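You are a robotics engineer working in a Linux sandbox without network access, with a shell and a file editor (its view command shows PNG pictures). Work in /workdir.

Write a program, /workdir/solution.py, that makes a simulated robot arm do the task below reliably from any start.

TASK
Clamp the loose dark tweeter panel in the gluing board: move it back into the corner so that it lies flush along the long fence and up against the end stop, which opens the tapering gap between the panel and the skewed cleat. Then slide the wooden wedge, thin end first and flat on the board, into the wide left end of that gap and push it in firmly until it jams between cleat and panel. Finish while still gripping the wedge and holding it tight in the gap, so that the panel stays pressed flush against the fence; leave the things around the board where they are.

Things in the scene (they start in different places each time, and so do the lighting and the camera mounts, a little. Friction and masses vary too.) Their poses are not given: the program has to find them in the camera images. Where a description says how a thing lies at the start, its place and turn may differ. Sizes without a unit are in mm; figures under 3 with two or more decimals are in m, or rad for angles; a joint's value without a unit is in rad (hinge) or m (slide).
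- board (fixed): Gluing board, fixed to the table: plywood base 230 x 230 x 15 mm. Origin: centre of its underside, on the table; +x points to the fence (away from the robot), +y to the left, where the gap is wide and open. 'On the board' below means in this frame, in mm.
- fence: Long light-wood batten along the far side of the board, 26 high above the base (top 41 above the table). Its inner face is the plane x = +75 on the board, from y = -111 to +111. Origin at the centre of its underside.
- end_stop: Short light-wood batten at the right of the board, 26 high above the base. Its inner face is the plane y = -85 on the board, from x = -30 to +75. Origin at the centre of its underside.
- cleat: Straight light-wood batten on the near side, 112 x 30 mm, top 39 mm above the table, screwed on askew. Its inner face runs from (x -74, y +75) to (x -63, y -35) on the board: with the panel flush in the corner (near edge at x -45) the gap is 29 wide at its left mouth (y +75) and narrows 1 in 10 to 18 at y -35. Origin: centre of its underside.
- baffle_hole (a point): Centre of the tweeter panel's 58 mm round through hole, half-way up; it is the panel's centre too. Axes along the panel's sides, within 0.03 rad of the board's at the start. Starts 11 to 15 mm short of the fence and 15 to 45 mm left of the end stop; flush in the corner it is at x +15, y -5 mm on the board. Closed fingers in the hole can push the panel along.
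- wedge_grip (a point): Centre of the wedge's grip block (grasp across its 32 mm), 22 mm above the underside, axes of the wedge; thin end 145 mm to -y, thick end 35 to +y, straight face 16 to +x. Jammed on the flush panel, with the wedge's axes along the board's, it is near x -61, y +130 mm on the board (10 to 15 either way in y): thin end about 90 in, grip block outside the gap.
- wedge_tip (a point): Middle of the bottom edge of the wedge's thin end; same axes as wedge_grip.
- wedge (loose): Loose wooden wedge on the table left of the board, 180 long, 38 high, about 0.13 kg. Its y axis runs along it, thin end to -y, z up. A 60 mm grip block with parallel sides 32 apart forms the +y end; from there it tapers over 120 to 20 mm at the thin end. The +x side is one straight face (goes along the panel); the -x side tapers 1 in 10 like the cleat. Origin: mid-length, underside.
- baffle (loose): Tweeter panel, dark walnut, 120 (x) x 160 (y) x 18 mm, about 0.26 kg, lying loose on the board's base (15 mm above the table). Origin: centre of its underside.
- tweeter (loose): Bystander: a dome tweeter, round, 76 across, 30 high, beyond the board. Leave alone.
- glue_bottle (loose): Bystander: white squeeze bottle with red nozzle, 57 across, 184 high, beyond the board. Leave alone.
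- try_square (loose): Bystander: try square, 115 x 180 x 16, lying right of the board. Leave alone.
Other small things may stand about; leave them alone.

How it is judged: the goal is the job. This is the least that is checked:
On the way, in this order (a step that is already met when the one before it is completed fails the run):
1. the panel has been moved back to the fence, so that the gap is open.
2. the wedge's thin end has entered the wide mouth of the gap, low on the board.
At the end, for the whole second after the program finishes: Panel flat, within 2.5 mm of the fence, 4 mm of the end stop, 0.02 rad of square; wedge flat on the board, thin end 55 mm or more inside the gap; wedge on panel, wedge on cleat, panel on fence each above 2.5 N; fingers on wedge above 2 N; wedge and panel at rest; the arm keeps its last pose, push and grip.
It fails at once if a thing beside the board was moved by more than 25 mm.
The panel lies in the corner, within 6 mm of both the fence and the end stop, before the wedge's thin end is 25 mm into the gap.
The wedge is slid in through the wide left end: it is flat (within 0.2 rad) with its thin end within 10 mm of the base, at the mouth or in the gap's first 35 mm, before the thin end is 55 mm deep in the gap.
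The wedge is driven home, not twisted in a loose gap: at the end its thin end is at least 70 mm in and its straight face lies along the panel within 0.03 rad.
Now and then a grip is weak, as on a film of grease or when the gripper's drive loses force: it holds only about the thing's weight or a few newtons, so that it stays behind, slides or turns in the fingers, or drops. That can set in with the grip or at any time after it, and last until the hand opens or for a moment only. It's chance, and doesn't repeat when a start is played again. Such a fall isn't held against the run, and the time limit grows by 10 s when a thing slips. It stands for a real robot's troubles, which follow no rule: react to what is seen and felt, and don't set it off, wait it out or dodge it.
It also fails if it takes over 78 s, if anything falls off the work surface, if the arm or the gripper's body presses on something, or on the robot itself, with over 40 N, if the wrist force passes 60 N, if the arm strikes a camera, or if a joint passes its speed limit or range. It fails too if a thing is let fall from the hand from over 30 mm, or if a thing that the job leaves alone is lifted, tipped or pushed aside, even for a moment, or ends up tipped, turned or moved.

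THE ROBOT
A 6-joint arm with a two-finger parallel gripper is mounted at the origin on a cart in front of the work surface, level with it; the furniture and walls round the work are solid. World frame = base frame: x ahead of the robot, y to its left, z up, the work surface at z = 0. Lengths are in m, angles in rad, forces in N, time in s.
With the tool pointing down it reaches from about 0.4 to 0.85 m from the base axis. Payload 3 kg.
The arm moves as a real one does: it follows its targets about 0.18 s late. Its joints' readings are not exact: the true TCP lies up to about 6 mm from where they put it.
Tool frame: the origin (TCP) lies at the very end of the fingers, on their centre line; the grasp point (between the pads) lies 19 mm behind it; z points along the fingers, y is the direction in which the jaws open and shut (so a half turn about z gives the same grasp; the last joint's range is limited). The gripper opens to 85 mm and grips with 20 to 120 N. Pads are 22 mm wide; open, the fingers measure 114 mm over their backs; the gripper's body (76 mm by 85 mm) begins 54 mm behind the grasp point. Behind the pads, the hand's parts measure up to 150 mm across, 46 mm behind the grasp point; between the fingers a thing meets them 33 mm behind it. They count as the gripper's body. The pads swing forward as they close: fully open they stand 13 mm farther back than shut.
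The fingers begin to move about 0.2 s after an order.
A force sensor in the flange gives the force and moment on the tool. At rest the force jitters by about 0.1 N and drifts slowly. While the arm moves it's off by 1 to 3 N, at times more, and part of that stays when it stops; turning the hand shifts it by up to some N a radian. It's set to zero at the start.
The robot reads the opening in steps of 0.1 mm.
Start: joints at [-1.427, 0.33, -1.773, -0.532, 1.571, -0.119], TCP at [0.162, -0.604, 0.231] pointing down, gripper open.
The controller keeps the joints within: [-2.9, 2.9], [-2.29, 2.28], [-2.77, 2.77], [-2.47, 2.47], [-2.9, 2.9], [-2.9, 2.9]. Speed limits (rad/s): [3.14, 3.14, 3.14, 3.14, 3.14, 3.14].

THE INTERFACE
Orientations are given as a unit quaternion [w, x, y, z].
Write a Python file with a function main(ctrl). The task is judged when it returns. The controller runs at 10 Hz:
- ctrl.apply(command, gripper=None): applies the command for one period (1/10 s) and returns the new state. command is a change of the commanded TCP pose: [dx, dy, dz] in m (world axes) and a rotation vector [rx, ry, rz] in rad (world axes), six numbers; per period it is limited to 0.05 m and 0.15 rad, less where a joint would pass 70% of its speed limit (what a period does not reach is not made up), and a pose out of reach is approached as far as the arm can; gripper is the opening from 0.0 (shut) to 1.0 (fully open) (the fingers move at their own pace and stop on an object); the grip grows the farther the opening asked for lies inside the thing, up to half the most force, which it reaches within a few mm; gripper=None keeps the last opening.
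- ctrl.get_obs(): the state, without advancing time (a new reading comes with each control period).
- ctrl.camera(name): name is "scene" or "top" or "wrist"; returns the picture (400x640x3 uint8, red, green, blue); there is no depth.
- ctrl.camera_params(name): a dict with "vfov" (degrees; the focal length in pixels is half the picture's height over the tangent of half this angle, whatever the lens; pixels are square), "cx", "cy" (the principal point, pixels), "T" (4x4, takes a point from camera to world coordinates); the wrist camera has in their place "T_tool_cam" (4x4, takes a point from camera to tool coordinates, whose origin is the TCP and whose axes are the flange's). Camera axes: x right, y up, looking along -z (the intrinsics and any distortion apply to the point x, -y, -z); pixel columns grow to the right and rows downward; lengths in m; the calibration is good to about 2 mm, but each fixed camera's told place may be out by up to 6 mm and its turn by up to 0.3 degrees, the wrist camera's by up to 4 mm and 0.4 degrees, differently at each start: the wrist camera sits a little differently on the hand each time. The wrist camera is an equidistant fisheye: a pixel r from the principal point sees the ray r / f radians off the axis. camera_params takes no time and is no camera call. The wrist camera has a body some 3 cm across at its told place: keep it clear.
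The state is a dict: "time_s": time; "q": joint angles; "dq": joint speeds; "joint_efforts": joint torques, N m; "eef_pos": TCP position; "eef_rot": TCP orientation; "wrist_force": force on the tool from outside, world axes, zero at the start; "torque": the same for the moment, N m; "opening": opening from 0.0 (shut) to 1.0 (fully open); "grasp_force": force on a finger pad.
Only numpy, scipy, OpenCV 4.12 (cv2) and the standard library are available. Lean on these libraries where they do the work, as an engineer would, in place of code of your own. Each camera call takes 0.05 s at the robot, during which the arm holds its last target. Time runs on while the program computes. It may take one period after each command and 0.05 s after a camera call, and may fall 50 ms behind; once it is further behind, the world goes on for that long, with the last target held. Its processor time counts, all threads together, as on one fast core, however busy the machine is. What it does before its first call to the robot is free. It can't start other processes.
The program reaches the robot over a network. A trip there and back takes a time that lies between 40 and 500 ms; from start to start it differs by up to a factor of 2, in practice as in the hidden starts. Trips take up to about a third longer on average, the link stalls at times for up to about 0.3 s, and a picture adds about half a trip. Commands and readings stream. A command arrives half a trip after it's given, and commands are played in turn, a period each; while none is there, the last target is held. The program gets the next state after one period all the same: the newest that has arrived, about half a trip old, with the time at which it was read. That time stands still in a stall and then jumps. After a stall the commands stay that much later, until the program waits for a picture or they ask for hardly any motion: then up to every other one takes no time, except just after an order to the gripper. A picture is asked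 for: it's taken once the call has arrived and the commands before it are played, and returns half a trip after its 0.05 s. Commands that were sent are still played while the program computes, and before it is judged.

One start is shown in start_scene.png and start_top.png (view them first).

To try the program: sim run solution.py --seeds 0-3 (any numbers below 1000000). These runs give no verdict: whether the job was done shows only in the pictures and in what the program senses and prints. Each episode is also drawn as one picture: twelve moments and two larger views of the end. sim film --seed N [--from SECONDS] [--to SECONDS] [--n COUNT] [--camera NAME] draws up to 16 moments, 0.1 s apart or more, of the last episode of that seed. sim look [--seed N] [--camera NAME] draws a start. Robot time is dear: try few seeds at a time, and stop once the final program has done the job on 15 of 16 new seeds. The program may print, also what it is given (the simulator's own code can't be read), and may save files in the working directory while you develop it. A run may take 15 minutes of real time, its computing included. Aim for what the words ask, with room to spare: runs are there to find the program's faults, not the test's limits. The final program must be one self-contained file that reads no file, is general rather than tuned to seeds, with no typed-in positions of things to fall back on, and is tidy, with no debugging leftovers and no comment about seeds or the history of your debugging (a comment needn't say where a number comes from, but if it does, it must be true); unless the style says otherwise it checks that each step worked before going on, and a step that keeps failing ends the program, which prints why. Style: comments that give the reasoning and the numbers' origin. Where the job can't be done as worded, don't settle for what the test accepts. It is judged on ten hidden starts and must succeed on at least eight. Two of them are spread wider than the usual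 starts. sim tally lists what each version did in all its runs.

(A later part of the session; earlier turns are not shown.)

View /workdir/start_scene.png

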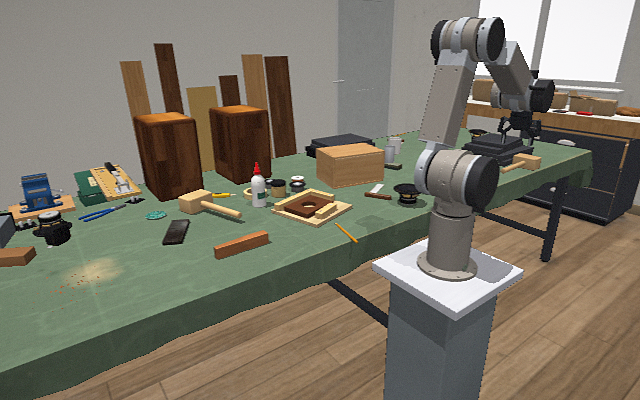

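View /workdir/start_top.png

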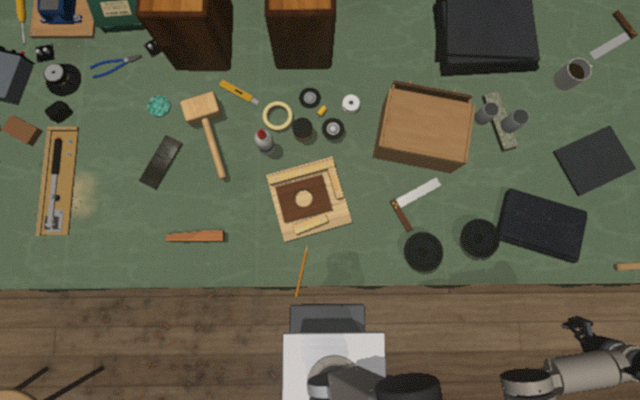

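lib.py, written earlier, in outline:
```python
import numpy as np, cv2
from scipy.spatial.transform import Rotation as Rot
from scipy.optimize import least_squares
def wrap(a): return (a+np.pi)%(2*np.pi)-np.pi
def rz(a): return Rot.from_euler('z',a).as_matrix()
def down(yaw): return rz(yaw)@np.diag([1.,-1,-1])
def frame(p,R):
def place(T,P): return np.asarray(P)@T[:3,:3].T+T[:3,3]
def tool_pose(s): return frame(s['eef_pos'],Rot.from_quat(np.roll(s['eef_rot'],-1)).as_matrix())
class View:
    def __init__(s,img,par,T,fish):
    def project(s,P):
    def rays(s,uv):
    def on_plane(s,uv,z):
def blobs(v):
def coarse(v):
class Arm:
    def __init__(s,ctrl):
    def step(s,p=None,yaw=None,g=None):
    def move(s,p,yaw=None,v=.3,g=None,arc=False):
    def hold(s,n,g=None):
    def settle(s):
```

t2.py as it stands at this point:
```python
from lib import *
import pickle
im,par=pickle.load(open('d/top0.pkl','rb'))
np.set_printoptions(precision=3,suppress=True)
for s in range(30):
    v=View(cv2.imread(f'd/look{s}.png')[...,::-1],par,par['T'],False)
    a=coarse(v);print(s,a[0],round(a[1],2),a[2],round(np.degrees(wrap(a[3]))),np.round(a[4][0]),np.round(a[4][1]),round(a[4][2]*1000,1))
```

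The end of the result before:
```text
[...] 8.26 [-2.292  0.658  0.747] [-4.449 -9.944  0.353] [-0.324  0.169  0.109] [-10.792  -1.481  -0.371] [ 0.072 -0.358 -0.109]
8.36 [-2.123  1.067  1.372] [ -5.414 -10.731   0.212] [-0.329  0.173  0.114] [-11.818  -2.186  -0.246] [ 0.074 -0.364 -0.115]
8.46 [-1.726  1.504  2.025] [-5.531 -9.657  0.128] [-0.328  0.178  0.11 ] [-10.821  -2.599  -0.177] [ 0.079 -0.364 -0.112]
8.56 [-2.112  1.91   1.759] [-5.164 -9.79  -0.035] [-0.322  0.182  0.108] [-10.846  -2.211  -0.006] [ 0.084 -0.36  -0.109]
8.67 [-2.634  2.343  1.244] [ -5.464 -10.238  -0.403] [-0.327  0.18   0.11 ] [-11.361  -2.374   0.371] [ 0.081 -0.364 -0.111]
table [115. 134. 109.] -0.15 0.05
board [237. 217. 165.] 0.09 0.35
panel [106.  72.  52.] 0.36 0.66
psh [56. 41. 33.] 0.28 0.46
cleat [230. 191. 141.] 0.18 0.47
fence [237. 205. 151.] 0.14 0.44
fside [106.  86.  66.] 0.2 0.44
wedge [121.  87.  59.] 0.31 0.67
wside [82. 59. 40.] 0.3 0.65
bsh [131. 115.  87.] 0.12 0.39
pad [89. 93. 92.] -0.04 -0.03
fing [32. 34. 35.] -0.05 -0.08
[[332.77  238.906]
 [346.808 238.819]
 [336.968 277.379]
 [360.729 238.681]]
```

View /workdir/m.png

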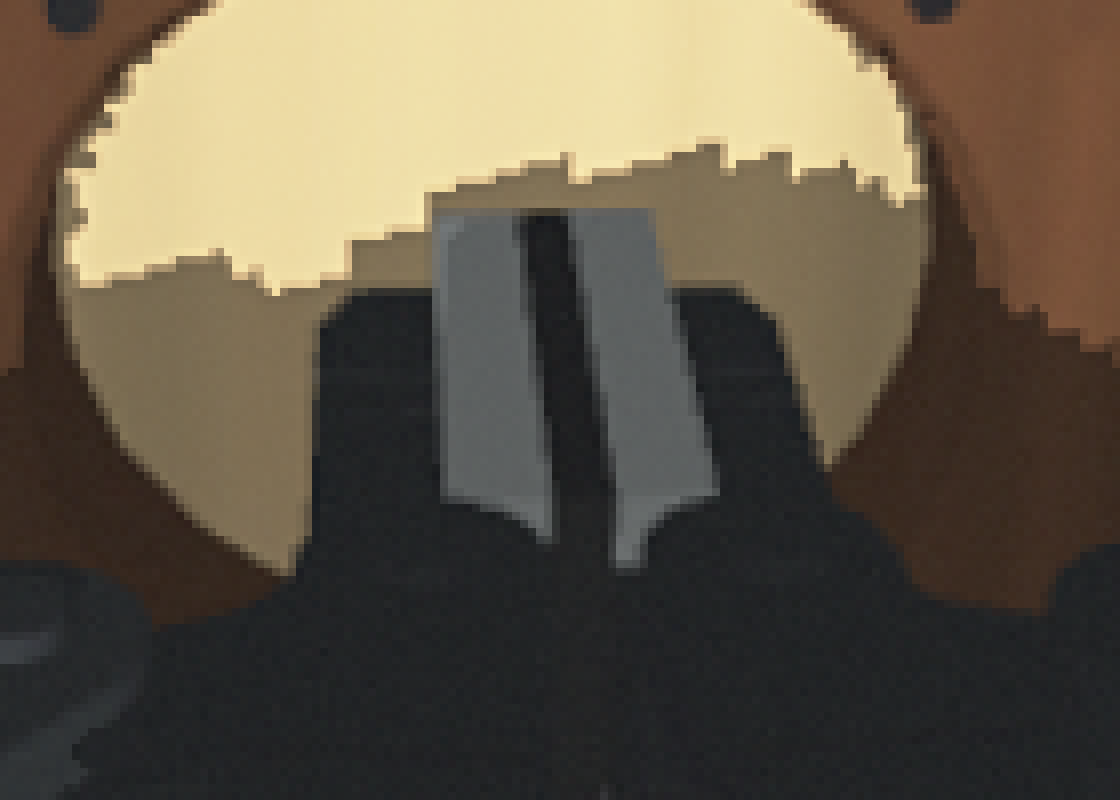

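```bash
cd /workdir; cat > t4.py <<'E'
from lib import *
import pickle
im,par=pickle.load(open('d/top0.pkl','rb'))
out=[]
for s in [1,6,8,11,13,14,20,23,27,3,9,17]:
    v=View(cv2.imread(f'd/look{s}.png')[...,::-1],par,par['T'],False)
    pc,py,wg,wy,_=coarse(v)
    if s==11: pc=pc+[.019,0]
    b=cv2.GaussianBlur(v.img.astype(np.float32),(0,0),1.2);L=np.log(b+6);F=np.dstack([L[...,0]-L[...,1],L[...,2]-L[...,1],L[...,1]]);F-=np.median(F[100:280,120:420].reshape(-1,3),0)
    m=(F[...,0]>.08)|(F[...,1]>.15)|(F[...,2]<-1.0)|(F[...,2]>.4)
    a=v.img[...,::-1].copy();a[m]=a[m]//2+np.array([127,0,127],np.uint8)
    a=cv2.resize(a,None,fx=2,fy=2)
    org=np.r_[pc,0]-rz(py)@[.002,.025,0]
    P=place(frame(org,rz(py)),np.array([[-.077,.265,.02],[-.045,.265,.02],[-.045,.085,.02],[-.065,.085,.02]]))
    cv2.polylines(a,[np.int32(v.project(P)*2)],True,(0,255,255))
    a=a[200:580,240:840].copy();cv2.putText(a,str(s),(5,20),0,.7,(255,255,255),2);out.append(a)
cv2.imwrite('m.png',np.vstack([np.hstack(out[i:i+3]) for i in range(0,12,3)]))
E
python3 t4.py
```

View /workdir/m.png

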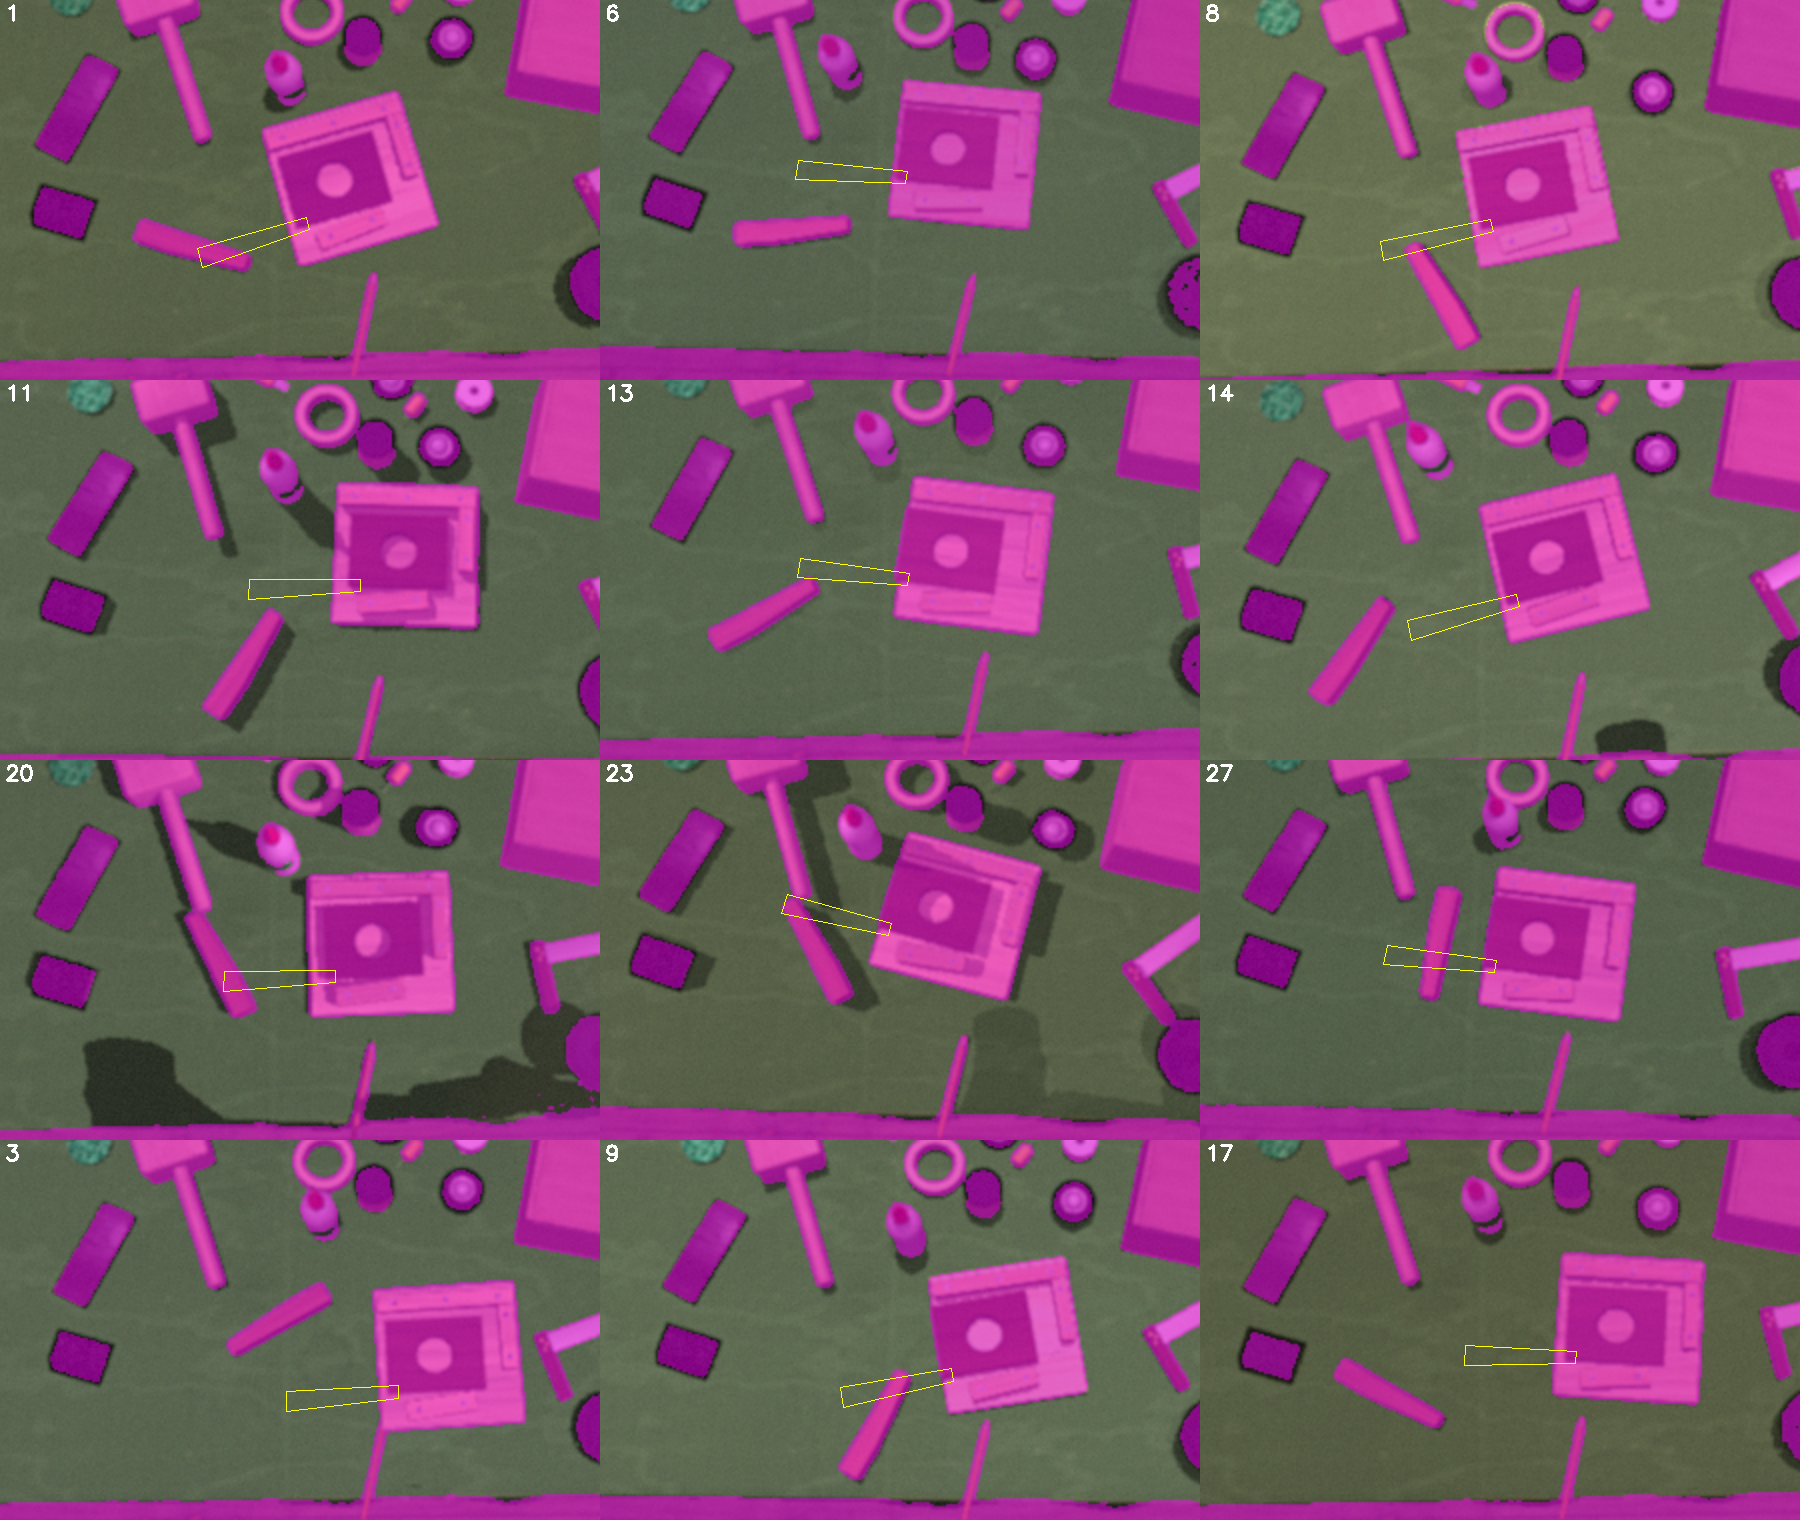

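```bash
cd /workdir; cat > solution.py <<'E'
"""Clamp the tweeter panel in the gluing board with the wooden wedge.

1. The top camera finds the panel, the wedge, the glue bottle and the clutter roughly.
2. The wrist camera measures board and panel; the shut fingers push the panel, by its
   hole, to the end stop and to the fence; a second picture checks the result.
3. The wedge is taken by its grip block with the wrist camera over its thick end, where
   any slip shows, carried to the mouth of the gap and set on the board.
4. It is slid in, yielding to side forces, until it jams, and is held there.

Units are m, rad, N and s. Sizes of things are those of the task description.
"""
import cv2
import numpy as np
from scipy.ndimage import map_coordinates
from scipy.optimize import least_squares
from scipy.spatial.transform import Rotation

MM = 1e-3
UP = np.array([0.0, 0.0, 1.0])

# Board frame: origin on the table, +x to the fence, +y to the open end of the gap.
BOARD_HALF, BOARD_TOP = 115 * MM, 15 * MM
PANEL_HOME = np.array([15, -5]) * MM      # the panel's centre when flush in the corner
PANEL_TOP, HOLE_RADIUS = 33 * MM, 29 * MM
PANEL_OUTLINE = np.array([[60, -80], [60, 80], [-60, 80], [-60, -80]]) * MM
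GAP_SIDE_X, MOUTH_Y = -45 * MM, 75 * MM   # the flush panel's near edge; the gap's mouth
TAPER = 0.1
JAM_DEPTH = 90 * MM                       # (29 mm mouth - 20 mm thin end) / taper

# Wedge frame: origin in the centre of the grip block, thin end to -y.
WEDGE_OUTLINE = np.array([[16, 35], [-16, 35], [-16, -25], [-4, -145], [16, -145]]) * MM
WEDGE_BOTTOM, WEDGE_TOP = -22 * MM, 16 * MM
WEDGE_REACH, WEDGE_HALF = 145 * MM, 16 * MM
BOTTLE_RADIUS, NOZZLE_Z = 29 * MM, 165 * MM

# Robot. With the tool down, joint 6 = joint 1 - yaw of the tool's x axis, and the TCP
# passes the base axis by ARM_OFFSET (both follow from the start pose).
ARM_OFFSET = 74 * MM
WRIST_RANGE = 2.82                        # joint 6 ends at 2.9
PERIOD = 0.1
STROKE = 85 * MM
PAD_HALF = 11 * MM

LOOK_Z = 0.21                             # fingertips above the 184 mm bottle
GRIP_Z = 9 * MM                           # fingertips above the wedge's underside
CARRY_Z = 55 * MM                         # wedge's underside above the 41 mm battens
NARROW = 56 * MM / STROKE                 # opening that leaves 12 mm each side of the wedge
PUSH = 22.0                               # final push: firm, and far from the 60 N limit


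class Failed(Exception):
    """A step went wrong and cannot be put right."""


class Slipped(Exception):
    """The wedge is not where it should be in the hand."""


# ---------------------------------------------------------------- geometry

def wrap(angle):
    return (angle + np.pi) % (2 * np.pi) - np.pi


def pose(position, yaw=0.0, pitch=0.0):
    """4x4 pose; pitch is about the own x axis, and positive when the -y end dips."""
    T = np.eye(4)
    T[:3, :3] = Rotation.from_euler("ZX", [yaw, pitch]).as_matrix()
    T[:3, 3] = position
    return T


def place(T, points):
    return np.asarray(points) @ T[:3, :3].T + T[:3, 3]


def yaw_of(T):
    return np.arctan2(T[1, 0], T[0, 0])


def at_height(xy, z):
    xy = np.asarray(xy)[..., :2]
    return np.concatenate([xy, np.full_like(xy[..., :1], z)], axis=-1)


def reachable_yaw(position, yaw):
    """The turn of `yaw` that joint 6 can take at `position`, or None."""
    x, y = position[:2]
    joint1 = np.arctan2(y, x) - np.arcsin(ARM_OFFSET / np.hypot(x, y))
    turn = wrap(yaw - joint1)
    return joint1 + turn if abs(turn) < WRIST_RANGE else None


def dead_band(value, width):
    return np.sign(value) * max(abs(value) - width, 0.0)


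# ---------------------------------------------------------------- vision

class View:
    """A picture and its camera. Things are told apart by logarithms of colour ratios,
    which hardly change in shadow."""

    LOG = np.log(np.arange(256, dtype=np.float32) + 4)    # the 4 tames noise in black

    def __init__(self, image, params, T, fisheye):
        self.T, self.fisheye = T, fisheye
        self.centre = np.array([params["cx"], params["cy"]])
        self.focal = image.shape[0] / 2 / np.tan(np.radians(params["vfov"]) / 2)
        r, g, b = cv2.split(cv2.LUT(np.ascontiguousarray(image), self.LOG))
        self.light = g
        self.red = r - g      # table about -0.15, light wood 0.1, panel and wedge 0.35
        self.warm = r - b     # table and hand about 0, any wood above 0.3
        self.free = np.ones(image.shape[:2], np.uint8)    # 0 where the hand is in the way

    def project(self, points):
        p = (np.asarray(points) - self.T[:3, 3]) @ self.T[:3, :3] * [1, -1, -1]
        if not self.fisheye:
            return self.centre + self.focal * p[..., :2] / p[..., 2:]
        r = np.linalg.norm(p[..., :2], axis=-1, keepdims=True) + 1e-12
        return self.centre + self.focal * np.arctan2(r, p[..., 2:]) * p[..., :2] / r

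    def on_plane(self, pixel, z):
        """Where the ray of a pixel meets the level plane at height z."""
        d = (np.asarray(pixel, float) - self.centre) / self.focal
        r = np.linalg.norm(d) + 1e-12
        ray = np.r_[d * np.sin(r) / r, np.cos(r)] if self.fisheye else np.r_[d, 1.0]
        ray = self.T[:3, :3] @ (ray * [1, -1, -1])
        return self.T[:3, 3] + ray * (z - self.T[2, 3]) / ray[2]

    @staticmethod
    def sample(channel, pixels, outside=0):
        return cv2.remap(channel, pixels.astype(np.float32), None, cv2.INTER_LINEAR,
                         borderValue=outside)


class Grid:
    """A level raster over a rectangle of the work surface; rows go along x."""

    CELL = 3 * MM

    def __init__(self, low, high):
        self.low = np.asarray(low, float)
        axes = [np.arange(a, b, self.CELL) for a, b in zip(low, high)]
        self.xy = np.stack(np.meshgrid(*axes, indexing="ij"), axis=-1)

    def resample(self, view, channel, z):
        return view.sample(channel, view.project(at_height(self.xy, z)))

    def lookup(self, raster, xy):
        cells = (xy - self.low) / self.CELL
        return map_coordinates(raster, np.moveaxis(cells, -1, 0), order=1, mode="nearest")

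    def polygon(self, corners):
        mask = np.zeros(self.xy.shape[:2], np.uint8)
        cells = (corners[:, :2] - self.low) / self.CELL
        cv2.fillPoly(mask, [np.int32(np.round(16 * cells[:, ::-1]))], 1, shift=4)
        return mask > 0

    def dark_wood(self, view, z):
        """+1 for the red-brown of panel and wedge, -1 for anything paler, 0 for unseen."""
        red = self.resample(view, view.red, z)
        seen = self.resample(view, view.free, z) > 0
        # Most of the raster is table; light wood is up to 0.3 redder, dark wood about 0.5.
        return np.clip((red - np.median(red[seen]) - 0.37) / 0.08, -1, 1) * seen

    def match(self, raster, outline, yaws, hole=0.0):
        """Best (score, xy, yaw) of a shape with a paler rim; a perfect match scores 1."""
        half = (np.linalg.norm(outline, axis=1).max() // self.CELL + 5) * self.CELL
        patch = Grid([-half, -half], [half + MM, half + MM])
        best = (-np.inf, None, None)
        for yaw in yaws:
            inside = patch.polygon(place(pose([0, 0, 0], yaw), at_height(outline, 0)))
            inside &= np.linalg.norm(patch.xy, axis=-1) >= hole
            rim = cv2.dilate(np.uint8(inside), np.ones((7, 7), np.uint8)) - inside
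            kernel = np.float32(inside / inside.sum() - rim / rim.sum()) / 2
            score = cv2.filter2D(np.float32(raster), -1, kernel, borderType=cv2.BORDER_CONSTANT)
            cell = np.unravel_index(score.argmax(), score.shape)
            if score[cell] > best[0]:
                best = (score[cell], self.xy[cell], yaw)
        return best


def silhouette(outline, bottom, top, eye):
    """Outer edges, anticlockwise, of a convex upright prism seen from `eye` above it."""
    loop = []
    for a, b in zip(outline, np.roll(outline, -1, axis=0)):
        side_seen = np.dot([b[1] - a[1], a[0] - b[0]], eye[:2] - a) > 0
        loop += list(at_height([a, b], bottom if side_seen else top))
    return list(zip(loop, loop[1:] + loop[:1]))


def wedge_edges(eye):
    return silhouette(WEDGE_OUTLINE, WEDGE_BOTTOM, WEDGE_TOP, eye)


def panel_edges(eye):
    return silhouette(PANEL_OUTLINE, BOARD_TOP, PANEL_TOP, eye)


def board_edges(eye):
    """The base's edges on the cleat's side, where no batten or panel hides them."""
    h = BOARD_HALF
    corners = at_height([[-0.064, h], [-h, h], [-h, -h], [-0.040, -h]], BOARD_TOP)
    return list(zip(corners, corners[1:]))


def find_edges(view, channel, T, edges, reach, spacing):
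    """Search across a body's predicted edges for the place where `channel` drops outward.

    Returns the points found (body frame), their image normals, their pixels and the
    number of points that were looked for."""
    points, ahead = [], []
    for a, b in edges(place(np.linalg.inv(T), view.T[:3, 3])):
        length = np.linalg.norm(b - a)
        for s in np.arange(spacing / 2, length - spacing / 3, spacing):
            points.append(a + (b - a) * s / length)
            ahead.append(a + (b - a) * (s + MM) / length)
    points = np.array(points)
    pixels = view.project(place(T, points))
    along = view.project(place(T, ahead)) - pixels
    normals = along[:, ::-1] * [-1, 1] / np.linalg.norm(along, axis=1, keepdims=True)
    offsets = np.arange(-reach - 2, reach + 2.1, 0.5)
    lines = pixels[:, None] + offsets[:, None] * normals[:, None]
    profile = cv2.GaussianBlur(view.sample(channel, lines), (5, 1), 1.0)
    drop = profile[:, :-4] - profile[:, 4:]               # over 2 pixels
    peak = drop[:, 2:-2].argmax(axis=1) + 2
    around = peak[:, None] + np.arange(-2, 3)
    weight = np.maximum(np.take_along_axis(drop, around, axis=1), 1e-6) ** 2
    shift = (weight * offsets[around + 2]).sum(axis=1) / weight.sum(axis=1)
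    seen = view.sample(view.free, lines).min(axis=1) > 0
    found = seen & (drop[np.arange(len(peak)), peak] > 0.05)
    pixels = pixels + shift[:, None] * normals
    return points[found], normals[found], pixels[found], int(seen.sum())


def fit_edges(view, bodies, start, sigma, reaches, spacing=4 * MM):
    """Fit pose parameters to a picture. A body is (parameters -> pose, edges, channel).

    `sigma` is how far the parameters may plausibly lie from `start`; `reaches` are the
    search distances in pixels, round by round. Returns the parameters and, for the worst
    body, the share of its visible edge that lies within 1.2 pixels of the model."""
    start, sigma = np.asarray(start, float), np.asarray(sigma, float)
    x = start
    for reach in reaches:
        hits = [find_edges(view, channel, pose_of(x), edges, reach, spacing)
                for pose_of, edges, channel in bodies]

        def misses(x):
            return [((view.project(place(body[0](x), points)) - pixels) * normals).sum(axis=1)
                    for body, (points, normals, pixels, _) in zip(bodies, hits)]

        x = least_squares(lambda x: np.concatenate(misses(x) + [(x - start) / sigma]), x,
                          x_scale=sigma, loss="cauchy", f_scale=reach / 4, max_nfev=6).x
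    # With fewer than 20 points in sight a body counts as partly missed.
    return x, min((np.abs(miss) < 1.2).sum() / max(hit[3], 20)
                  for miss, hit in zip(misses(x), hits))


def search_wedge(view, grid, hidden):
    """Pose of the wedge from its shape alone, or None; `hidden` cells are disregarded."""
    raster = np.where(hidden, -0.5, grid.dark_wood(view, 25 * MM))
    middle = WEDGE_OUTLINE + [0, 55 * MM]
    score, xy, yaw = grid.match(raster, middle, np.arange(0, 2 * np.pi, np.pi / 24))
    if score < 0.4:
        return None
    return pose(at_height(xy, -WEDGE_BOTTOM), yaw) @ pose([0, 55 * MM, 0])


def measure_wedge(view, rough):
    """Refine the wedge's pose in a wrist picture, trying both of its ends as the thin one."""
    fits = []
    for guess in (rough, rough @ pose([0, -110 * MM, 0], np.pi)):
        body = (lambda x: pose(x[:3], x[3], x[4]), wedge_edges, view.red)
        fits.append(fit_edges(view, [body], np.r_[guess[:3, 3], yaw_of(guess), 0.0],
                              [0.02, 0.02, 0.004, 0.2, 0.03], (16, 8, 4, 2)))
    x, quality = max(fits, key=lambda fit: fit[1])
    print(f"wedge: {np.round(x, 4)}, fits {np.round([f[1] for f in fits], 2)}")
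    return (pose(x[:3], x[3]), x[4]) if quality > 0.55 else None


class Survey:
    """What the top camera shows before the arm moves in, good to about 1 cm."""

    def __init__(self, ctrl):
        params = ctrl.camera_params("top")
        image = cv2.GaussianBlur(ctrl.camera("top"), (0, 0), 0.7)
        view = View(image, params, np.array(params["T"]), fisheye=False)
        grid = self.grid = Grid([0.27, -0.35], [0.93, 0.72])   # the arm's reach, ahead and left

        score, xy, yaw = grid.match(grid.dark_wood(view, PANEL_TOP), PANEL_OUTLINE,
                                    np.arange(-0.7, 0.71, 0.04), HOLE_RADIUS)
        if score < 0.4:
            raise Failed("the top camera does not show the panel")
        self.panel = pose(at_height(xy, 0), yaw)
        # The panel starts about 13 mm short of the fence and 30 mm left of the end stop.
        self.board = self.panel @ pose(at_height([13 * MM, -30 * MM] - PANEL_HOME, 0))

        on_board = place(np.linalg.inv(self.board), at_height(grid.xy, 0))
        self.wedge = search_wedge(view, grid, on_board[..., 1] < 0.09)
        if self.wedge is None:
            raise Failed("the top camera does not show the wedge")

        # The bottle is the one tall thing near the work; its nozzle is by far the reddest.
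        red = cv2.blur(grid.resample(view, view.red, NOZZLE_Z), (5, 5))
        self.bottle = grid.xy[np.unravel_index(red.argmax(), red.shape)]

        # Clutter is what differs from the table in colour, or is darker than any shadow.
        red, light = (cv2.GaussianBlur(grid.resample(view, channel, 15 * MM), (0, 0), 1.0)
                      for channel in (view.red, view.light))
        clutter = (red > np.median(red) + 0.1) | (light < np.median(light) - 1.1)
        wedge = grid.polygon(place(self.wedge, at_height(WEDGE_OUTLINE, 0)))
        clutter &= cv2.dilate(np.uint8(wedge), np.ones((11, 11), np.uint8)) == 0
        self.room = self.distances(clutter)
        off_board = np.abs(on_board[..., :2]).max(axis=-1) > BOARD_HALF + 25 * MM
        self.room_beside_board = self.distances(clutter & off_board)

    @staticmethod
    def distances(occupied):
        occupied = cv2.morphologyEx(np.uint8(occupied), cv2.MORPH_OPEN, np.ones((2, 2), np.uint8))
        return cv2.distanceTransform(1 - occupied, cv2.DIST_L2, 5) * Grid.CELL

    # Footprints as discs (x, y, radius) in the wedge's frame: the wedge, the opened
    # fingers, the 150 mm wide hand, and the wrist camera 73 mm out over the thick end.
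    WEDGE = [(0, y, 16) for y in range(-135, 26, 20)]
    FINGERS = [(-28, 0, 18), (28, 0, 18)]
    HAND = [(-45, 0, 35), (0, 0, 55), (45, 0, 35), (0, 73, 25)]

    def clearance(self, T, discs, room):
        """Least distance from the discs at pose T to the clutter of a room map."""
        discs = np.array(discs) * MM
        centres = place(T, at_height(discs, 0))[:, :2]
        return (self.grid.lookup(room, centres) - discs[:, 2]).min()

    def bottle_clearance(self, T, discs):
        discs = np.array(discs) * MM
        distances = np.linalg.norm(place(T, at_height(discs, 0))[:, :2] - self.bottle, axis=1)
        return (distances - discs[:, 2]).min() - BOTTLE_RADIUS


# ---------------------------------------------------------------- arm

class Arm:
    """The arm with its tool pointing down. Keeps the commanded position and yaw."""

    def __init__(self, ctrl):
        self.ctrl = ctrl
        self.state = ctrl.get_obs()
        tool = self.tool()
        self.position, self.rotation, self.yaw = tool[:3, 3], tool[:3, :3], yaw_of(tool)
        self.wrist_params = ctrl.camera_params("wrist")
        self.mount = np.array(self.wrist_params["T_tool_cam"], float)
        self.force_zero, self.torque_zero = np.zeros(3), np.zeros(3)

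    def tool(self):
        """The tool's pose as the joints report it."""
        T = pose(self.state["eef_pos"])
        T[:3, :3] = Rotation.from_quat(np.roll(self.state["eef_rot"], -1)).as_matrix()
        return T

    def force(self):
        return self.state["wrist_force"] - self.force_zero

    def torque(self):
        return self.state["torque"] - self.torque_zero

    def width(self):
        return self.state["opening"] * STROKE

    def step(self, position=None, yaw=None, gripper=None):
        position = self.position if position is None else np.array(position, float)
        yaw = self.yaw if yaw is None else yaw
        rotation = pose(position, yaw, np.pi)[:3, :3]
        turn = Rotation.from_matrix(rotation @ self.rotation.T).as_rotvec()
        self.state = self.ctrl.apply(np.r_[position - self.position, turn], gripper=gripper)
        self.position, self.rotation, self.yaw = position, rotation, yaw

    def follow(self, path, yaw=None, speed=0.3, gripper=None, watch=None):
        """Run along path(0..1) while turning to `yaw`, starting and stopping softly.

        The steps stay within the controller's limits, which would drop the excess.
        `watch` is called every third period."""
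        first, last = self.yaw, self.yaw if yaw is None else yaw
        points = np.array([path(u) for u in np.linspace(0, 1, 11)])
        length = 10 * np.linalg.norm(np.diff(points, axis=0), axis=1).max()
        seconds = max(np.pi / 2 * length / speed,             # peak speed
                      np.pi / 2 * abs(last - first) / 1.3,    # peak turn rate, rad/s
                      np.pi * np.sqrt(length / 2))            # peak acceleration of 1 m/s2
        steps = max(int(np.ceil(seconds / PERIOD)), 1)
        for k in range(1, steps + 1):
            u = (1 - np.cos(np.pi * k / steps)) / 2
            self.step(path(u), first + u * (last - first), gripper)
            if watch and k % 3 == 0:
                watch()

    def move(self, goal, yaw=None, **options):
        start = self.position
        self.follow(lambda u: start + u * (goal - start), yaw, **options)

    def move_to_height(self, z, **options):
        self.move(at_height(self.position, z), **options)

    def swing(self, goal, yaw, **options):
        """Move round the base on an arc, which keeps a long move within reach."""
        a, b = (np.array([np.hypot(*p[:2]), np.arctan2(p[1], p[0]), p[2]])
                for p in (self.position, goal))

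        def path(u):
            radius, angle, z = a + u * (b - a)
            return np.array([radius * np.cos(angle), radius * np.sin(angle), z])

        self.follow(path, yaw, speed=0.45, **options)

    def settle(self):
        """Wait until the arm has arrived and stands still."""
        for _ in range(30):
            self.step()
            if (np.linalg.norm(self.state["eef_pos"] - self.position) < 1.5 * MM
                    and np.abs(self.state["dq"]).max() < 0.01):
                return
        if np.linalg.norm(self.state["eef_pos"] - self.position) > 5 * MM:
            raise Failed(f"the arm does not reach {np.round(self.position, 3)}")

    def tare(self):
        """Settle and zero the force sensor, whose offset changes with every move."""
        self.settle()
        readings = [self.state]
        self.step()
        readings.append(self.state)
        self.force_zero = np.mean([s["wrist_force"] for s in readings], axis=0)
        self.torque_zero = np.mean([s["torque"] for s in readings], axis=0)

    def grip(self, opening):
        """Order an opening and wait until the fingers have moved and stopped again."""
        before = self.width()
        for k in range(20):
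            width, time = self.width(), self.state["time_s"]
            self.step(gripper=opening)
            begun = abs(width - before) > 2 * MM or k > 10
            if begun and self.state["time_s"] > time and abs(self.width() - width) < 0.3 * MM:
                return

    def stride(self, direction, speed, lead):
        """Length of the next step towards a contact.

        The arm is stiff (about 15 N/mm, measured), and late. Keeping the command within
        `lead` of the reported position bounds the force however slow the link is."""
        ahead = (self.position - self.state["eef_pos"]) @ direction
        return np.clip(lead - ahead, 0.03 * MM, speed * PERIOD)

    def touch(self, direction, travel, force, speed=5 * MM):
        """Creep until something resists with `force`; False if nothing did within `travel`."""
        start = self.position
        slack = (start - self.state["eef_pos"]) @ direction
        while (self.position - start) @ direction < travel:
            self.step(self.position + direction * self.stride(direction, speed, slack + 1.8 * MM))
            if -self.force() @ direction > force:
                # Take back what the arm has not yet followed.
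                ahead = (self.position - self.state["eef_pos"]) @ direction - slack
                self.step(self.position - direction * max(ahead, 0.0))
                return True
        return False

    def look(self, in_tool_frame=False):
        """A wrist picture, with the pixels that the hand covers masked out."""
        image = self.ctrl.camera("wrist")
        self.state = self.ctrl.get_obs()
        tool = np.eye(4) if in_tool_frame else self.tool()
        view = View(image, self.wrist_params, tool @ self.mount, fisheye=True)
        column, row = np.int32(view.project(place(tool, [PAD_HALF, 0, 0])))
        # Pixel distances from the fingertips, read off wrist pictures.
        jaw = int(self.width() / MM)                      # 2 pixels per mm, half each side
        view.free[row + 35:] = 0
        view.free[row - 10:, max(column - jaw - 45, 0):column + jaw + 45] = 0
        if jaw > 20:
            view.free[:row + 80, column - jaw - 10:column + jaw + 10] = 1
        return view

    def calibrate_mount(self, view):
        """Shift the camera's told place so that it sees the shut fingertips where they are.

        The grey pads must stand before wood. This removes most of the mount's 4 mm error."""
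        tool = self.tool()
        tip = place(tool, [PAD_HALF, 0, 0])
        column, row = np.int32(view.project(tip))
        hand = np.median(view.warm[row + 18:row + 30, column - 8:column + 8])
        pads = view.warm[row - 16:row + 22, column - 32:column + 33] < hand + 0.22
        top = int(np.argmax(pads.sum(axis=1) > 20))       # together the pads are 28 pixels wide
        widths = pads[top + 1:top + 5].sum(axis=1)
        if top == 0 or len(widths) < 4 or widths.min() < 22 or widths.max() > 36:
            print("fingertips not recognised; keeping the told camera mount")
            return
        pixel = (column - 32 + np.nonzero(pads[top + 1:top + 5])[1].mean(), row - 16.5 + top)
        shift = tip - view.on_plane(pixel, tip[2])
        self.mount[:3, 3] += tool[:3, :3].T @ shift
        view.T = tool @ self.mount
        print(f"camera mount corrected by {np.round(shift / MM, 1)} mm")


# ---------------------------------------------------------------- the job

class Job:
    def __init__(self, ctrl):
        self.survey = Survey(ctrl)
        self.arm = Arm(ctrl)
        self.board, self.panel = self.survey.board, self.survey.panel
        self.wedge = self.survey.wedge    # where the wedge was last known to lie
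        self.side = 1                     # +1: camera over the thick end, -1: over the taper
        self.held = self.first_held = None    # the wedge in the hand, see held_pose
        self.trail = []                   # hand poses passed since the wedge was lifted

    def run(self):
        self.seat_panel()
        for _ in range(5):
            try:
                if self.pick_wedge():
                    self.insert_wedge()
                    return
                self.lay_wedge_aside()
            except Slipped as why:
                print(f"{self.arm.state['time_s']:.1f} s: {why}; taking it again")
                self.recover()
        raise Failed("the wedge could not be brought into the gap in five tries")

    # ---- panel

    def measure_board(self, view):
        """Fit board and panel to a wrist picture; returns the panel's way to the corner."""
        bodies = [(lambda x: pose(x[:3], x[3]), board_edges, view.red + view.warm),
                  (lambda x: pose([x[4], x[5], x[2]], x[6]), panel_edges, view.red)]
        start = np.r_[self.board[:3, 3], yaw_of(self.board), self.panel[:2, 3], yaw_of(self.panel)]
        x, quality = fit_edges(view, bodies, start, [0.02, 0.02, 0.01, 0.1, 0.02, 0.02, 0.1],
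                               (24, 12, 5, 2))
        if quality < 0.5:
            raise Failed("the wrist camera does not show board and panel where expected")
        self.board, self.panel = bodies[0][0](x), bodies[1][0](x)
        way = PANEL_HOME - place(np.linalg.inv(self.board), self.panel[:3, 3])[:2]
        print(f"panel: {way[0] / MM:.1f} mm from the fence, {-way[1] / MM:.1f} mm from the end "
              f"stop, {x[6] - x[3]:.3f} rad askew, fit {quality:.2f}, board {np.round(x[:4], 4)}")
        return way

    def seat_panel(self):
        arm = self.arm
        # All work on the board is done at the yaw of the insertion, so that what is left
        # of the camera's error is the same for the board and for the wedge in the hand.
        arm.swing(place(self.panel, [-20 * MM, 5 * MM, LOOK_Z]), yaw_of(self.panel) + np.pi / 2,
                  gripper=0.0)
        arm.settle()
        view = arm.look()
        arm.calibrate_mount(view)
        way = self.measure_board(view)
        for _ in range(3):
            self.push_panel(way)
            arm.move(place(self.board, [-50 * MM, -15 * MM, 0.11]))
            arm.settle()
            way = self.measure_board(arm.look())
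            if way[0] < 1.5 * MM and -way[1] < 2 * MM:
                return
        raise Failed("the panel does not stay in the corner")

    def push_panel(self, way):
        """With the fingers in the hole, push to the end stop and then to the fence.

        One side at a time: on a diagonal push friction would lock the panel at the first."""
        arm, board = self.arm, self.board
        x_axis, y_axis = board[:3, 0], board[:3, 1]
        low = BOARD_TOP + 7 * MM
        hole_x = PANEL_HOME[0] - way[0]
        arm.move(place(self.panel, [0, 0, 60 * MM]), yaw_of(board) + np.pi / 2)
        arm.move(place(self.panel, [0, 0, low]), speed=0.1)
        # The shut fingers have about 17 mm of play in the hole along y and 13 mm along x
        # (measured); the quick part of each push ends 4 mm short of that.
        for direction, start in ((-y_axis, [hole_x, PANEL_HOME[1] - 13 * MM, low]),
                                 (x_axis, [PANEL_HOME[0] + 9 * MM, PANEL_HOME[1] - MM, low])):
            arm.move(place(board, start), speed=0.06)
            arm.tare()
            if not arm.touch(direction, 14 * MM, force=5.0):
                print("no resistance felt at the end of a push")
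            arm.move(arm.position - direction * (17 * MM if direction @ y_axis < -0.5 else 6 * MM))
        arm.move_to_height(board[2, 3] + 60 * MM)
        self.panel = board @ pose(at_height(PANEL_HOME, 0))

    # ---- wedge in the hand

    def held_pose(self, held):
        """The wedge in the tool frame, from (across, along, up, yaw, pitch) in its own axes."""
        square = pose([0, 0, WEDGE_BOTTOM + GRIP_Z], self.side * np.pi / 2, np.pi)
        return square @ pose(held[:3], held[3], held[4])

    def hand_for(self, wedge):
        """Position and yaw of the hand that put the held wedge at the level pose `wedge`."""
        hand = wedge @ np.linalg.inv(self.held_pose(np.r_[self.held[:4], 0.0]))
        return hand[:3, 3], reachable_yaw(hand[:3, 3], yaw_of(hand))

    def wedge_at(self, position, yaw):
        return pose(position, yaw, np.pi) @ self.held_pose(np.r_[self.held[:4], 0.0])

    def measure_held(self):
        if self.arm.width() < 27 * MM:
            raise Slipped("the wedge is not between the fingers")
        view = self.arm.look(in_tool_frame=True)
        held, quality = fit_edges(view, [(self.held_pose, wedge_edges, view.red)], self.held,
                                  [0.003, 0.01, 0.005, 0.02, 0.05], (12, 4, 2), spacing=2.5 * MM)
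        print(f"{self.arm.state['time_s']:.1f} held {np.round(held * 1000, 1)} {quality:.2f}")
        if quality < 0.6:
            raise Slipped("the wedge is not seen in its place in the hand")
        self.held = held

    def check_held(self):
        """Raise Slipped if the wedge has moved in the hand since it was gripped."""
        self.measure_held()
        _, along, up, _, pitch = np.abs(self.held - self.first_held)
        if along > 5 * MM or up > 3 * MM or pitch > 0.04:
            raise Slipped("the wedge has moved in the fingers")

    def close_on_wedge(self):
        self.arm.grip(0.0)
        if self.arm.width() > 36 * MM:
            raise Slipped(f"the fingers stop at {self.arm.width() / MM:.0f} mm, not at 32")
        self.held = np.zeros(5)
        self.measure_held()
        self.first_held = self.held

    # ---- fetching the wedge

    def choose_grasp(self, wedge):
        """(side, hand yaw): camera over the thick end, if joint 6 and the bottle allow it."""
        for side in (1, -1):
            yaw = reachable_yaw(wedge[:3, 3], yaw_of(wedge) + side * np.pi / 2)
            hand = wedge if side == 1 else wedge @ pose([0, 0, 0], np.pi)
            if yaw is not None and self.survey.bottle_clearance(hand, Survey.HAND) > 10 * MM:
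                return side, yaw
        raise Failed("the hand cannot get at the wedge")

    def find_wedge(self):
        """Hover over the wedge, ready to grip it. Returns whether it lies flat on the table."""
        arm = self.arm
        for _ in range(4):
            side, yaw = self.choose_grasp(self.wedge)
            arm.move(at_height(self.wedge[:3, 3], LOOK_Z), yaw, gripper=1.0)
            arm.settle()
            view = arm.look()
            found = measure_wedge(view, self.wedge)
            if found is None:
                grid = Grid(arm.position[:2] - 0.3, arm.position[:2] + 0.3)
                panel = grid.polygon(place(self.panel, at_height(1.1 * PANEL_OUTLINE, 0)))
                rough = search_wedge(view, grid, panel)
                if rough is None:
                    break
                self.wedge = rough
                continue
            self.wedge, pitch = found
            self.side, new_yaw = self.choose_grasp(self.wedge)
            if self.side == side and abs(new_yaw - yaw) < 0.5:
                return abs(pitch) < 0.05
        raise Failed("the wrist camera does not find the wedge standing upright")

    def pick_wedge(self):
        """Grip and lift the wedge. Returns whether this grip is fit for the insertion."""
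        arm = self.arm
        self.trail = []
        arm.move_to_height(LOOK_Z)
        flat = self.find_wedge()
        grip = place(self.wedge, [0, 0, WEDGE_BOTTOM + GRIP_Z])
        arm.move(grip + 50 * MM * UP, self.choose_grasp(self.wedge)[1], gripper=NARROW)
        arm.move(grip, speed=0.12)
        arm.settle()
        self.close_on_wedge()
        self.trail = [(arm.position, arm.yaw)]
        arm.move_to_height(self.board[2, 3] + CARRY_Z + GRIP_Z, speed=0.12, watch=self.check_held)
        self.check_held()
        return flat and self.side == 1

    def carry(self, wedge):
        """Carry the wedge, level, to above the pose `wedge`, bowing the path round things."""
        arm, survey = self.arm, self.survey
        start, first_yaw = arm.position, arm.yaw
        goal, yaw = self.hand_for(wedge)
        goal = at_height(goal, start[2])

        def bowed(bow):
            return lambda u: start + u * (goal - start) + 4 * u * (1 - u) * bow

        def cost(bow):
            total = np.linalg.norm(bow)
            for u in np.linspace(0.1, 0.9, 9):
                position, turn = bowed(bow)(u), first_yaw + u * (yaw - first_yaw)
                load, hand = self.wedge_at(position, turn), pose(position, turn - np.pi / 2)
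                to_bottle = min(survey.bottle_clearance(load, Survey.WEDGE),
                                survey.bottle_clearance(hand, Survey.HAND))
                # The rest of the clutter is low: it matters only if the wedge should droop.
                to_clutter = survey.clearance(load, Survey.WEDGE, survey.room)
                total += 50 * max(30 * MM - to_bottle, 0) + max(10 * MM - to_clutter, 0)
                if np.hypot(*position[:2]) < 0.42 or reachable_yaw(position, turn) is None:
                    total += 1
            return total

        def watch():
            self.trail.append((arm.position, arm.yaw))
            self.check_held()

        bows = [np.array([x, y, 0]) for x in (0, -0.05, -0.1) for y in (0, -0.05, 0.05, 0.1)]
        arm.follow(bowed(min(bows, key=cost)), yaw, speed=0.25, watch=watch)
        arm.settle()
        watch()

    def lay_wedge_aside(self):
        """Put the wedge down on free table, turned so that the proper grip is possible."""
        survey, options = self.survey, []
        here = self.wedge_at(self.arm.position, self.arm.yaw)
        for turn in (0, 0.6, -0.6, 1.0, -1.0):
            for shift in np.mgrid[-0.12:0.13:0.04, -0.12:0.13:0.04].reshape(2, -1).T:
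                spot = pose(at_height(here[:2, 3] + shift, -WEDGE_BOTTOM), yaw_of(here) + turn)
                xy = spot[:2, 3]
                # Joint 6 must reach both grips with some room to spare.
                if 0.45 < np.hypot(*xy) < 0.8 and all(
                        reachable_yaw(xy, yaw_of(spot) + side * np.pi / 2 + spare) is not None
                        for side in (1, self.side) for spare in (-0.15, 0, 0.15)):
                    room = min(survey.clearance(spot, Survey.WEDGE + Survey.FINGERS, survey.room),
                               survey.bottle_clearance(spot, Survey.HAND))
                    effort = np.linalg.norm(shift) + 0.1 * abs(turn)
                    options.append((effort + 20 * max(25 * MM - room, 0), spot))
        if not options:
            raise Failed("there is no place to lay the wedge down")
        self.carry(min(options, key=lambda option: option[0])[1])
        self.put_down()

    def put_down(self):
        """Lower the wedge to the table, however it sits in the fingers, and let go."""
        arm, table = self.arm, self.board[2, 3]
        # Unless the wedge has all but left the fingers, its block is still in the air here.
        arm.move_to_height(min(arm.position[2], table + 32 * MM), speed=0.08)
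        arm.tare()
        arm.touch(-UP, arm.position[2] - table - GRIP_Z, force=8.0, speed=10 * MM)
        self.release()

    def release(self):
        self.arm.grip(NARROW)
        wedge = self.wedge_at(self.arm.position, self.arm.yaw)
        self.wedge = pose(at_height(wedge[:3, 3], self.board[2, 3] - WEDGE_BOTTOM), yaw_of(wedge))

    def recover(self):
        """After a slip, go back the way the wedge came until there is free table below it."""
        arm, survey = self.arm, self.survey
        self.held = np.zeros(5)
        arm.settle()
        while self.trail and arm.width() > 20 * MM:
            below = self.wedge_at(arm.position, arm.yaw)
            if len(self.trail) == 1 or survey.clearance(
                    below, Survey.WEDGE + Survey.FINGERS, survey.room) > 12 * MM:
                position, yaw = self.trail[0] if len(self.trail) == 1 else (arm.position, arm.yaw)
                arm.move(at_height(position, arm.position[2]), yaw, speed=0.1)
                self.put_down()
                return
            arm.move(*self.trail.pop(), speed=0.1)
        self.release()

    # ---- driving the wedge home

    def in_gap(self, depth, height):
        """The wedge with its thin end `depth` inside the gap, midway between its sides."""
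        play = TAPER * max(JAM_DEPTH - depth, 0)
        return self.board @ pose([GAP_SIDE_X - WEDGE_HALF - play / 2,
                                  MOUTH_Y - depth + WEDGE_REACH, BOARD_TOP - WEDGE_BOTTOM + height])

    def depth(self):
        """How far the thin end is inside the gap."""
        tip = place(self.arm.tool() @ self.held_pose(self.held), [0, -WEDGE_REACH, WEDGE_BOTTOM])
        return MOUTH_Y - place(np.linalg.inv(self.board), tip)[1]

    def insert_wedge(self):
        arm = self.arm
        self.carry(self.in_gap(-10 * MM, 0))
        arm.move(*self.hand_for(self.in_gap(-10 * MM, 5 * MM)), speed=0.08, watch=self.check_held)
        arm.tare()
        self.check_held()
        self.trail.append((arm.position, arm.yaw))
        if not arm.touch(-UP, 11 * MM, force=2.5):
            raise Slipped("the thin end does not meet the board")
        print("touch", (arm.position - self.hand_for(self.in_gap(-10 * MM, 0))[0]) / MM)
        self.drive_home()

    def drive_home(self):
        arm = self.arm
        axes = self.board[:3, :3]
        inward = -axes[:, 1]
        steady = 0
        for k in range(250):
            if k % 4 == 3:
                self.check_held()
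            across, push, lift = axes.T @ arm.force()
            depth = self.depth()
            twist = arm.torque()[2]
            if push < 4:
                speed = np.interp(depth, [50 * MM, 68 * MM], [25 * MM, 7 * MM])
                advance = arm.stride(inward, speed, 2 * MM + 0.25 * speed)
            else:
                advance = np.clip(0.03 * MM * (PUSH - push), -0.5 * MM, 0.4 * MM)
            sideways = 0.015 * MM * dead_band(across, 1.5) + (TAPER / 2 * advance if depth < JAM_DEPTH else 0)
            rise = 0.015 * MM * dead_band(lift - 1.0, 1.0)
            print(f"{arm.state['time_s']:.1f} d {depth / MM:.1f} F {across:.1f} {push:.1f} {lift:.1f} M {np.round(axes.T @ arm.torque(), 2)} "
                  f"cmd {np.round(place(np.linalg.inv(self.board), arm.position) / MM, 1)} {np.round(place(np.linalg.inv(self.board), arm.state['eef_pos']) / MM, 1)} g {arm.state['grasp_force']:.0f}")
            arm.step(arm.position + axes @ [sideways, -advance, rise])
            steady = steady + 1 if abs(push - PUSH) < 4 else 0
            if steady > 12:
                return
        raise Failed("the wedge does not jam")


def main(ctrl):
    try:
        Job(ctrl).run()
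    except Failed as why:
        print(f"Stopped: {why}")
E
cat > rec.py <<'E'

_main=main
def main(ctrl):
    import pickle
    class Rec:
        def __init__(s): s.log=[];s.pics=[]
        def apply(s,c,gripper=None):
            o=ctrl.apply(c,gripper=gripper);s.log.append((np.array(c),gripper,o));return o
        def get_obs(s): return ctrl.get_obs()
        def camera_params(s,n): return ctrl.camera_params(n)
        def camera(s,n):
            im=ctrl.camera(n);s.pics.append((n,im,ctrl.camera_params(n),ctrl.get_obs()));return im
    r=Rec();tag=int(abs(ctrl.camera_params('top')['T'][0][3])*1e6)%100000
    print('tag',tag)
    try:_main(r)
    finally: pickle.dump((r.log,r.pics),open(f'd/run_{tag}.pkl','wb'))
E
cat > t5.py <<'E'
from solution import *
import pickle,time,glob
im,par=pickle.load(open('d/top0.pkl','rb'))
class C:
    def __init__(s,i):s.i=i
    def camera_params(s,n):return par
    def camera(s,n):return cv2.imread(f'd/look{s.i}.png')[...,::-1]
cv2.setNumThreads(1)
np.set_printoptions(precision=3,suppress=True)
for i in range(30):
    t=time.process_time();S=Survey(C(i));print(i,S.panel[:2,3],round(yaw_of(S.panel),2),S.wedge[:2,3],round(np.degrees(yaw_of(S.wedge))),S.bottle,round(S.bottle_clearance(S.wedge,Survey.HAND),3),round(time.process_time()-t,2))
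p,l=pickle.load(open(glob.glob('d/p1_*')[0],'rb'))
class C2:
    k='hi'
    def camera_params(s,n):return par if n=='top' else p['hi'][1]
    def camera(s,n):return p['top'][0] if n=='top' else p[s.k][0]
    def get_obs(s):
        T=p[s.k][2];return dict(eef_pos=T[:3,3],eef_rot=np.roll(Rotation.from_matrix(T[:3,:3]).as_quat(),1),opening=0)
c=C2();J=Job(c)
for k in('hi','mid','lo'):
    c.k=k;t=time.process_time();v=J.arm.look();J.arm.calibrate_mount(v);J.measure_board(v);print(time.process_time()-t)
E
python3 t5.py
```

```text
0 [0.576 0.073] -0.3 [0.489 0.379] -45 [0.771 0.229] 0.213 0.58
1 [0.603 0.169] 0.3 [0.503 0.447] -15 [0.753 0.244] 0.217 0.61
2 [0.57  0.046] -0.22 [0.481 0.402] 15 [0.744 0.187] 0.252 0.67
3 [0.543 0.007] 0.02 [0.631 0.214] -150 [0.756 0.19 ] 0.034 0.58
4 [ 0.57 -0.02] -0.22 [0.498 0.322] 22 [0.747 0.244] 0.164 0.52
5 [0.564 0.007] -0.14 [0.593 0.387] -15 [0.729 0.202] 0.133 0.61
6 [0.654 0.148] -0.14 [0.519 0.449] 0 [0.777 0.316] 0.187 0.65
7 [0.621 0.091] 0.02 [0.465 0.386] 0 [0.765 0.274] 0.215 0.57
8 [0.594 0.187] 0.22 [0.372 0.286] 120 [0.75  0.244] 0.291 0.54
9 [0.576 0.088] 0.22 [0.384 0.284] 60 [0.735 0.211] 0.274 0.66
10 [ 0.546 -0.059] -0.18 [0.476 0.312] 172 [0.723 0.241] 0.149 0.68
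11 [0.615 0.064] -0.02 [0.387 0.332] 60 [0.726 0.25 ] 0.264 0.56
12 [0.603 0.1  ] -0.22 [0.456 0.433] 135 [0.756 0.244] 0.247 0.68
13 [0.618 0.142] -0.14 [0.486 0.487] 30 [0.783 0.262] 0.289 0.63
14 [0.606 0.148] 0.26 [0.409 0.484] 52 [0.765 0.334] 0.302 0.54
15 [0.567 0.082] -0.3 [0.554 0.449] -105 [0.759 0.205] 0.208 0.56
16 [0.612 0.016] -0.3 [0.522 0.278] 142 [0.732 0.208] 0.116 0.54
17 [0.594 0.037] -0.06 [0.505 0.448] -30 [0.774 0.25 ] 0.226 0.55
18 [0.579 0.031] -0.26 [0.47  0.389] 82 [0.771 0.238] 0.252 0.58
19 [0.576 0.103] -0.22 [0.472 0.343] 127 [0.756 0.247] 0.199 0.55
20 [0.6   0.106] 0.02 [0.516 0.325] 120 [0.732 0.253] 0.132 0.57
21 [0.573 0.028] -0.3 [0.414 0.482] 60 [0.735 0.193] 0.347 0.67
22 [0.549 0.043] 0.02 [0.415 0.302] 165 [0.705 0.232] 0.19 0.63
23 [0.657 0.166] -0.3 [0.54  0.331] 120 [0.762 0.283] 0.135 0.71
24 [ 0.588 -0.023] -0.02 [0.523 0.459] 15 [0.777 0.226] 0.259 0.84
25 [0.597 0.085] -0.06 [0.557 0.309] -75 [0.771 0.229] 0.12 0.88
26 [ 0.513 -0.029] 0.14 [0.611 0.206] -165 [0.732 0.217] 0.013 0.72
27 [0.603 0.163] -0.14 [0.652 0.318] -98 [0.777 0.217] 0.052 0.55
28 [0.549 0.013] -0.26 [0.549 0.445] 30 [0.753 0.277] 0.18 0.59
29 [ 0.558 -0.035] -0.14 [0.585 0.276] 180 [0.726 0.241] 0.038 0.79
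camera mount corrected by [-1.2  4.7  0. ] mm
panel: 11.6 mm from the fence, 42.2 mm from the end stop, 0.009 rad askew, fit 1.00, board [ 0.562  0.046  0.003 -0.277]
0.02868403099999739
camera mount corrected by [-0.1 -0.6  0. ] mm
panel: 12.1 mm from the fence, 42.3 mm from the end stop, 0.009 rad askew, fit 1.00, board [ 0.562  0.045  0.003 -0.278]
0.023504065000000907
camera mount corrected by [ 0.1  0.6 -0. ] mm
panel: 12.4 mm from the fence, 42.2 mm from the end stop, 0.009 rad askew, fit 0.83, board [ 0.563  0.046  0.003 -0.277]
0.028145811000001686
```

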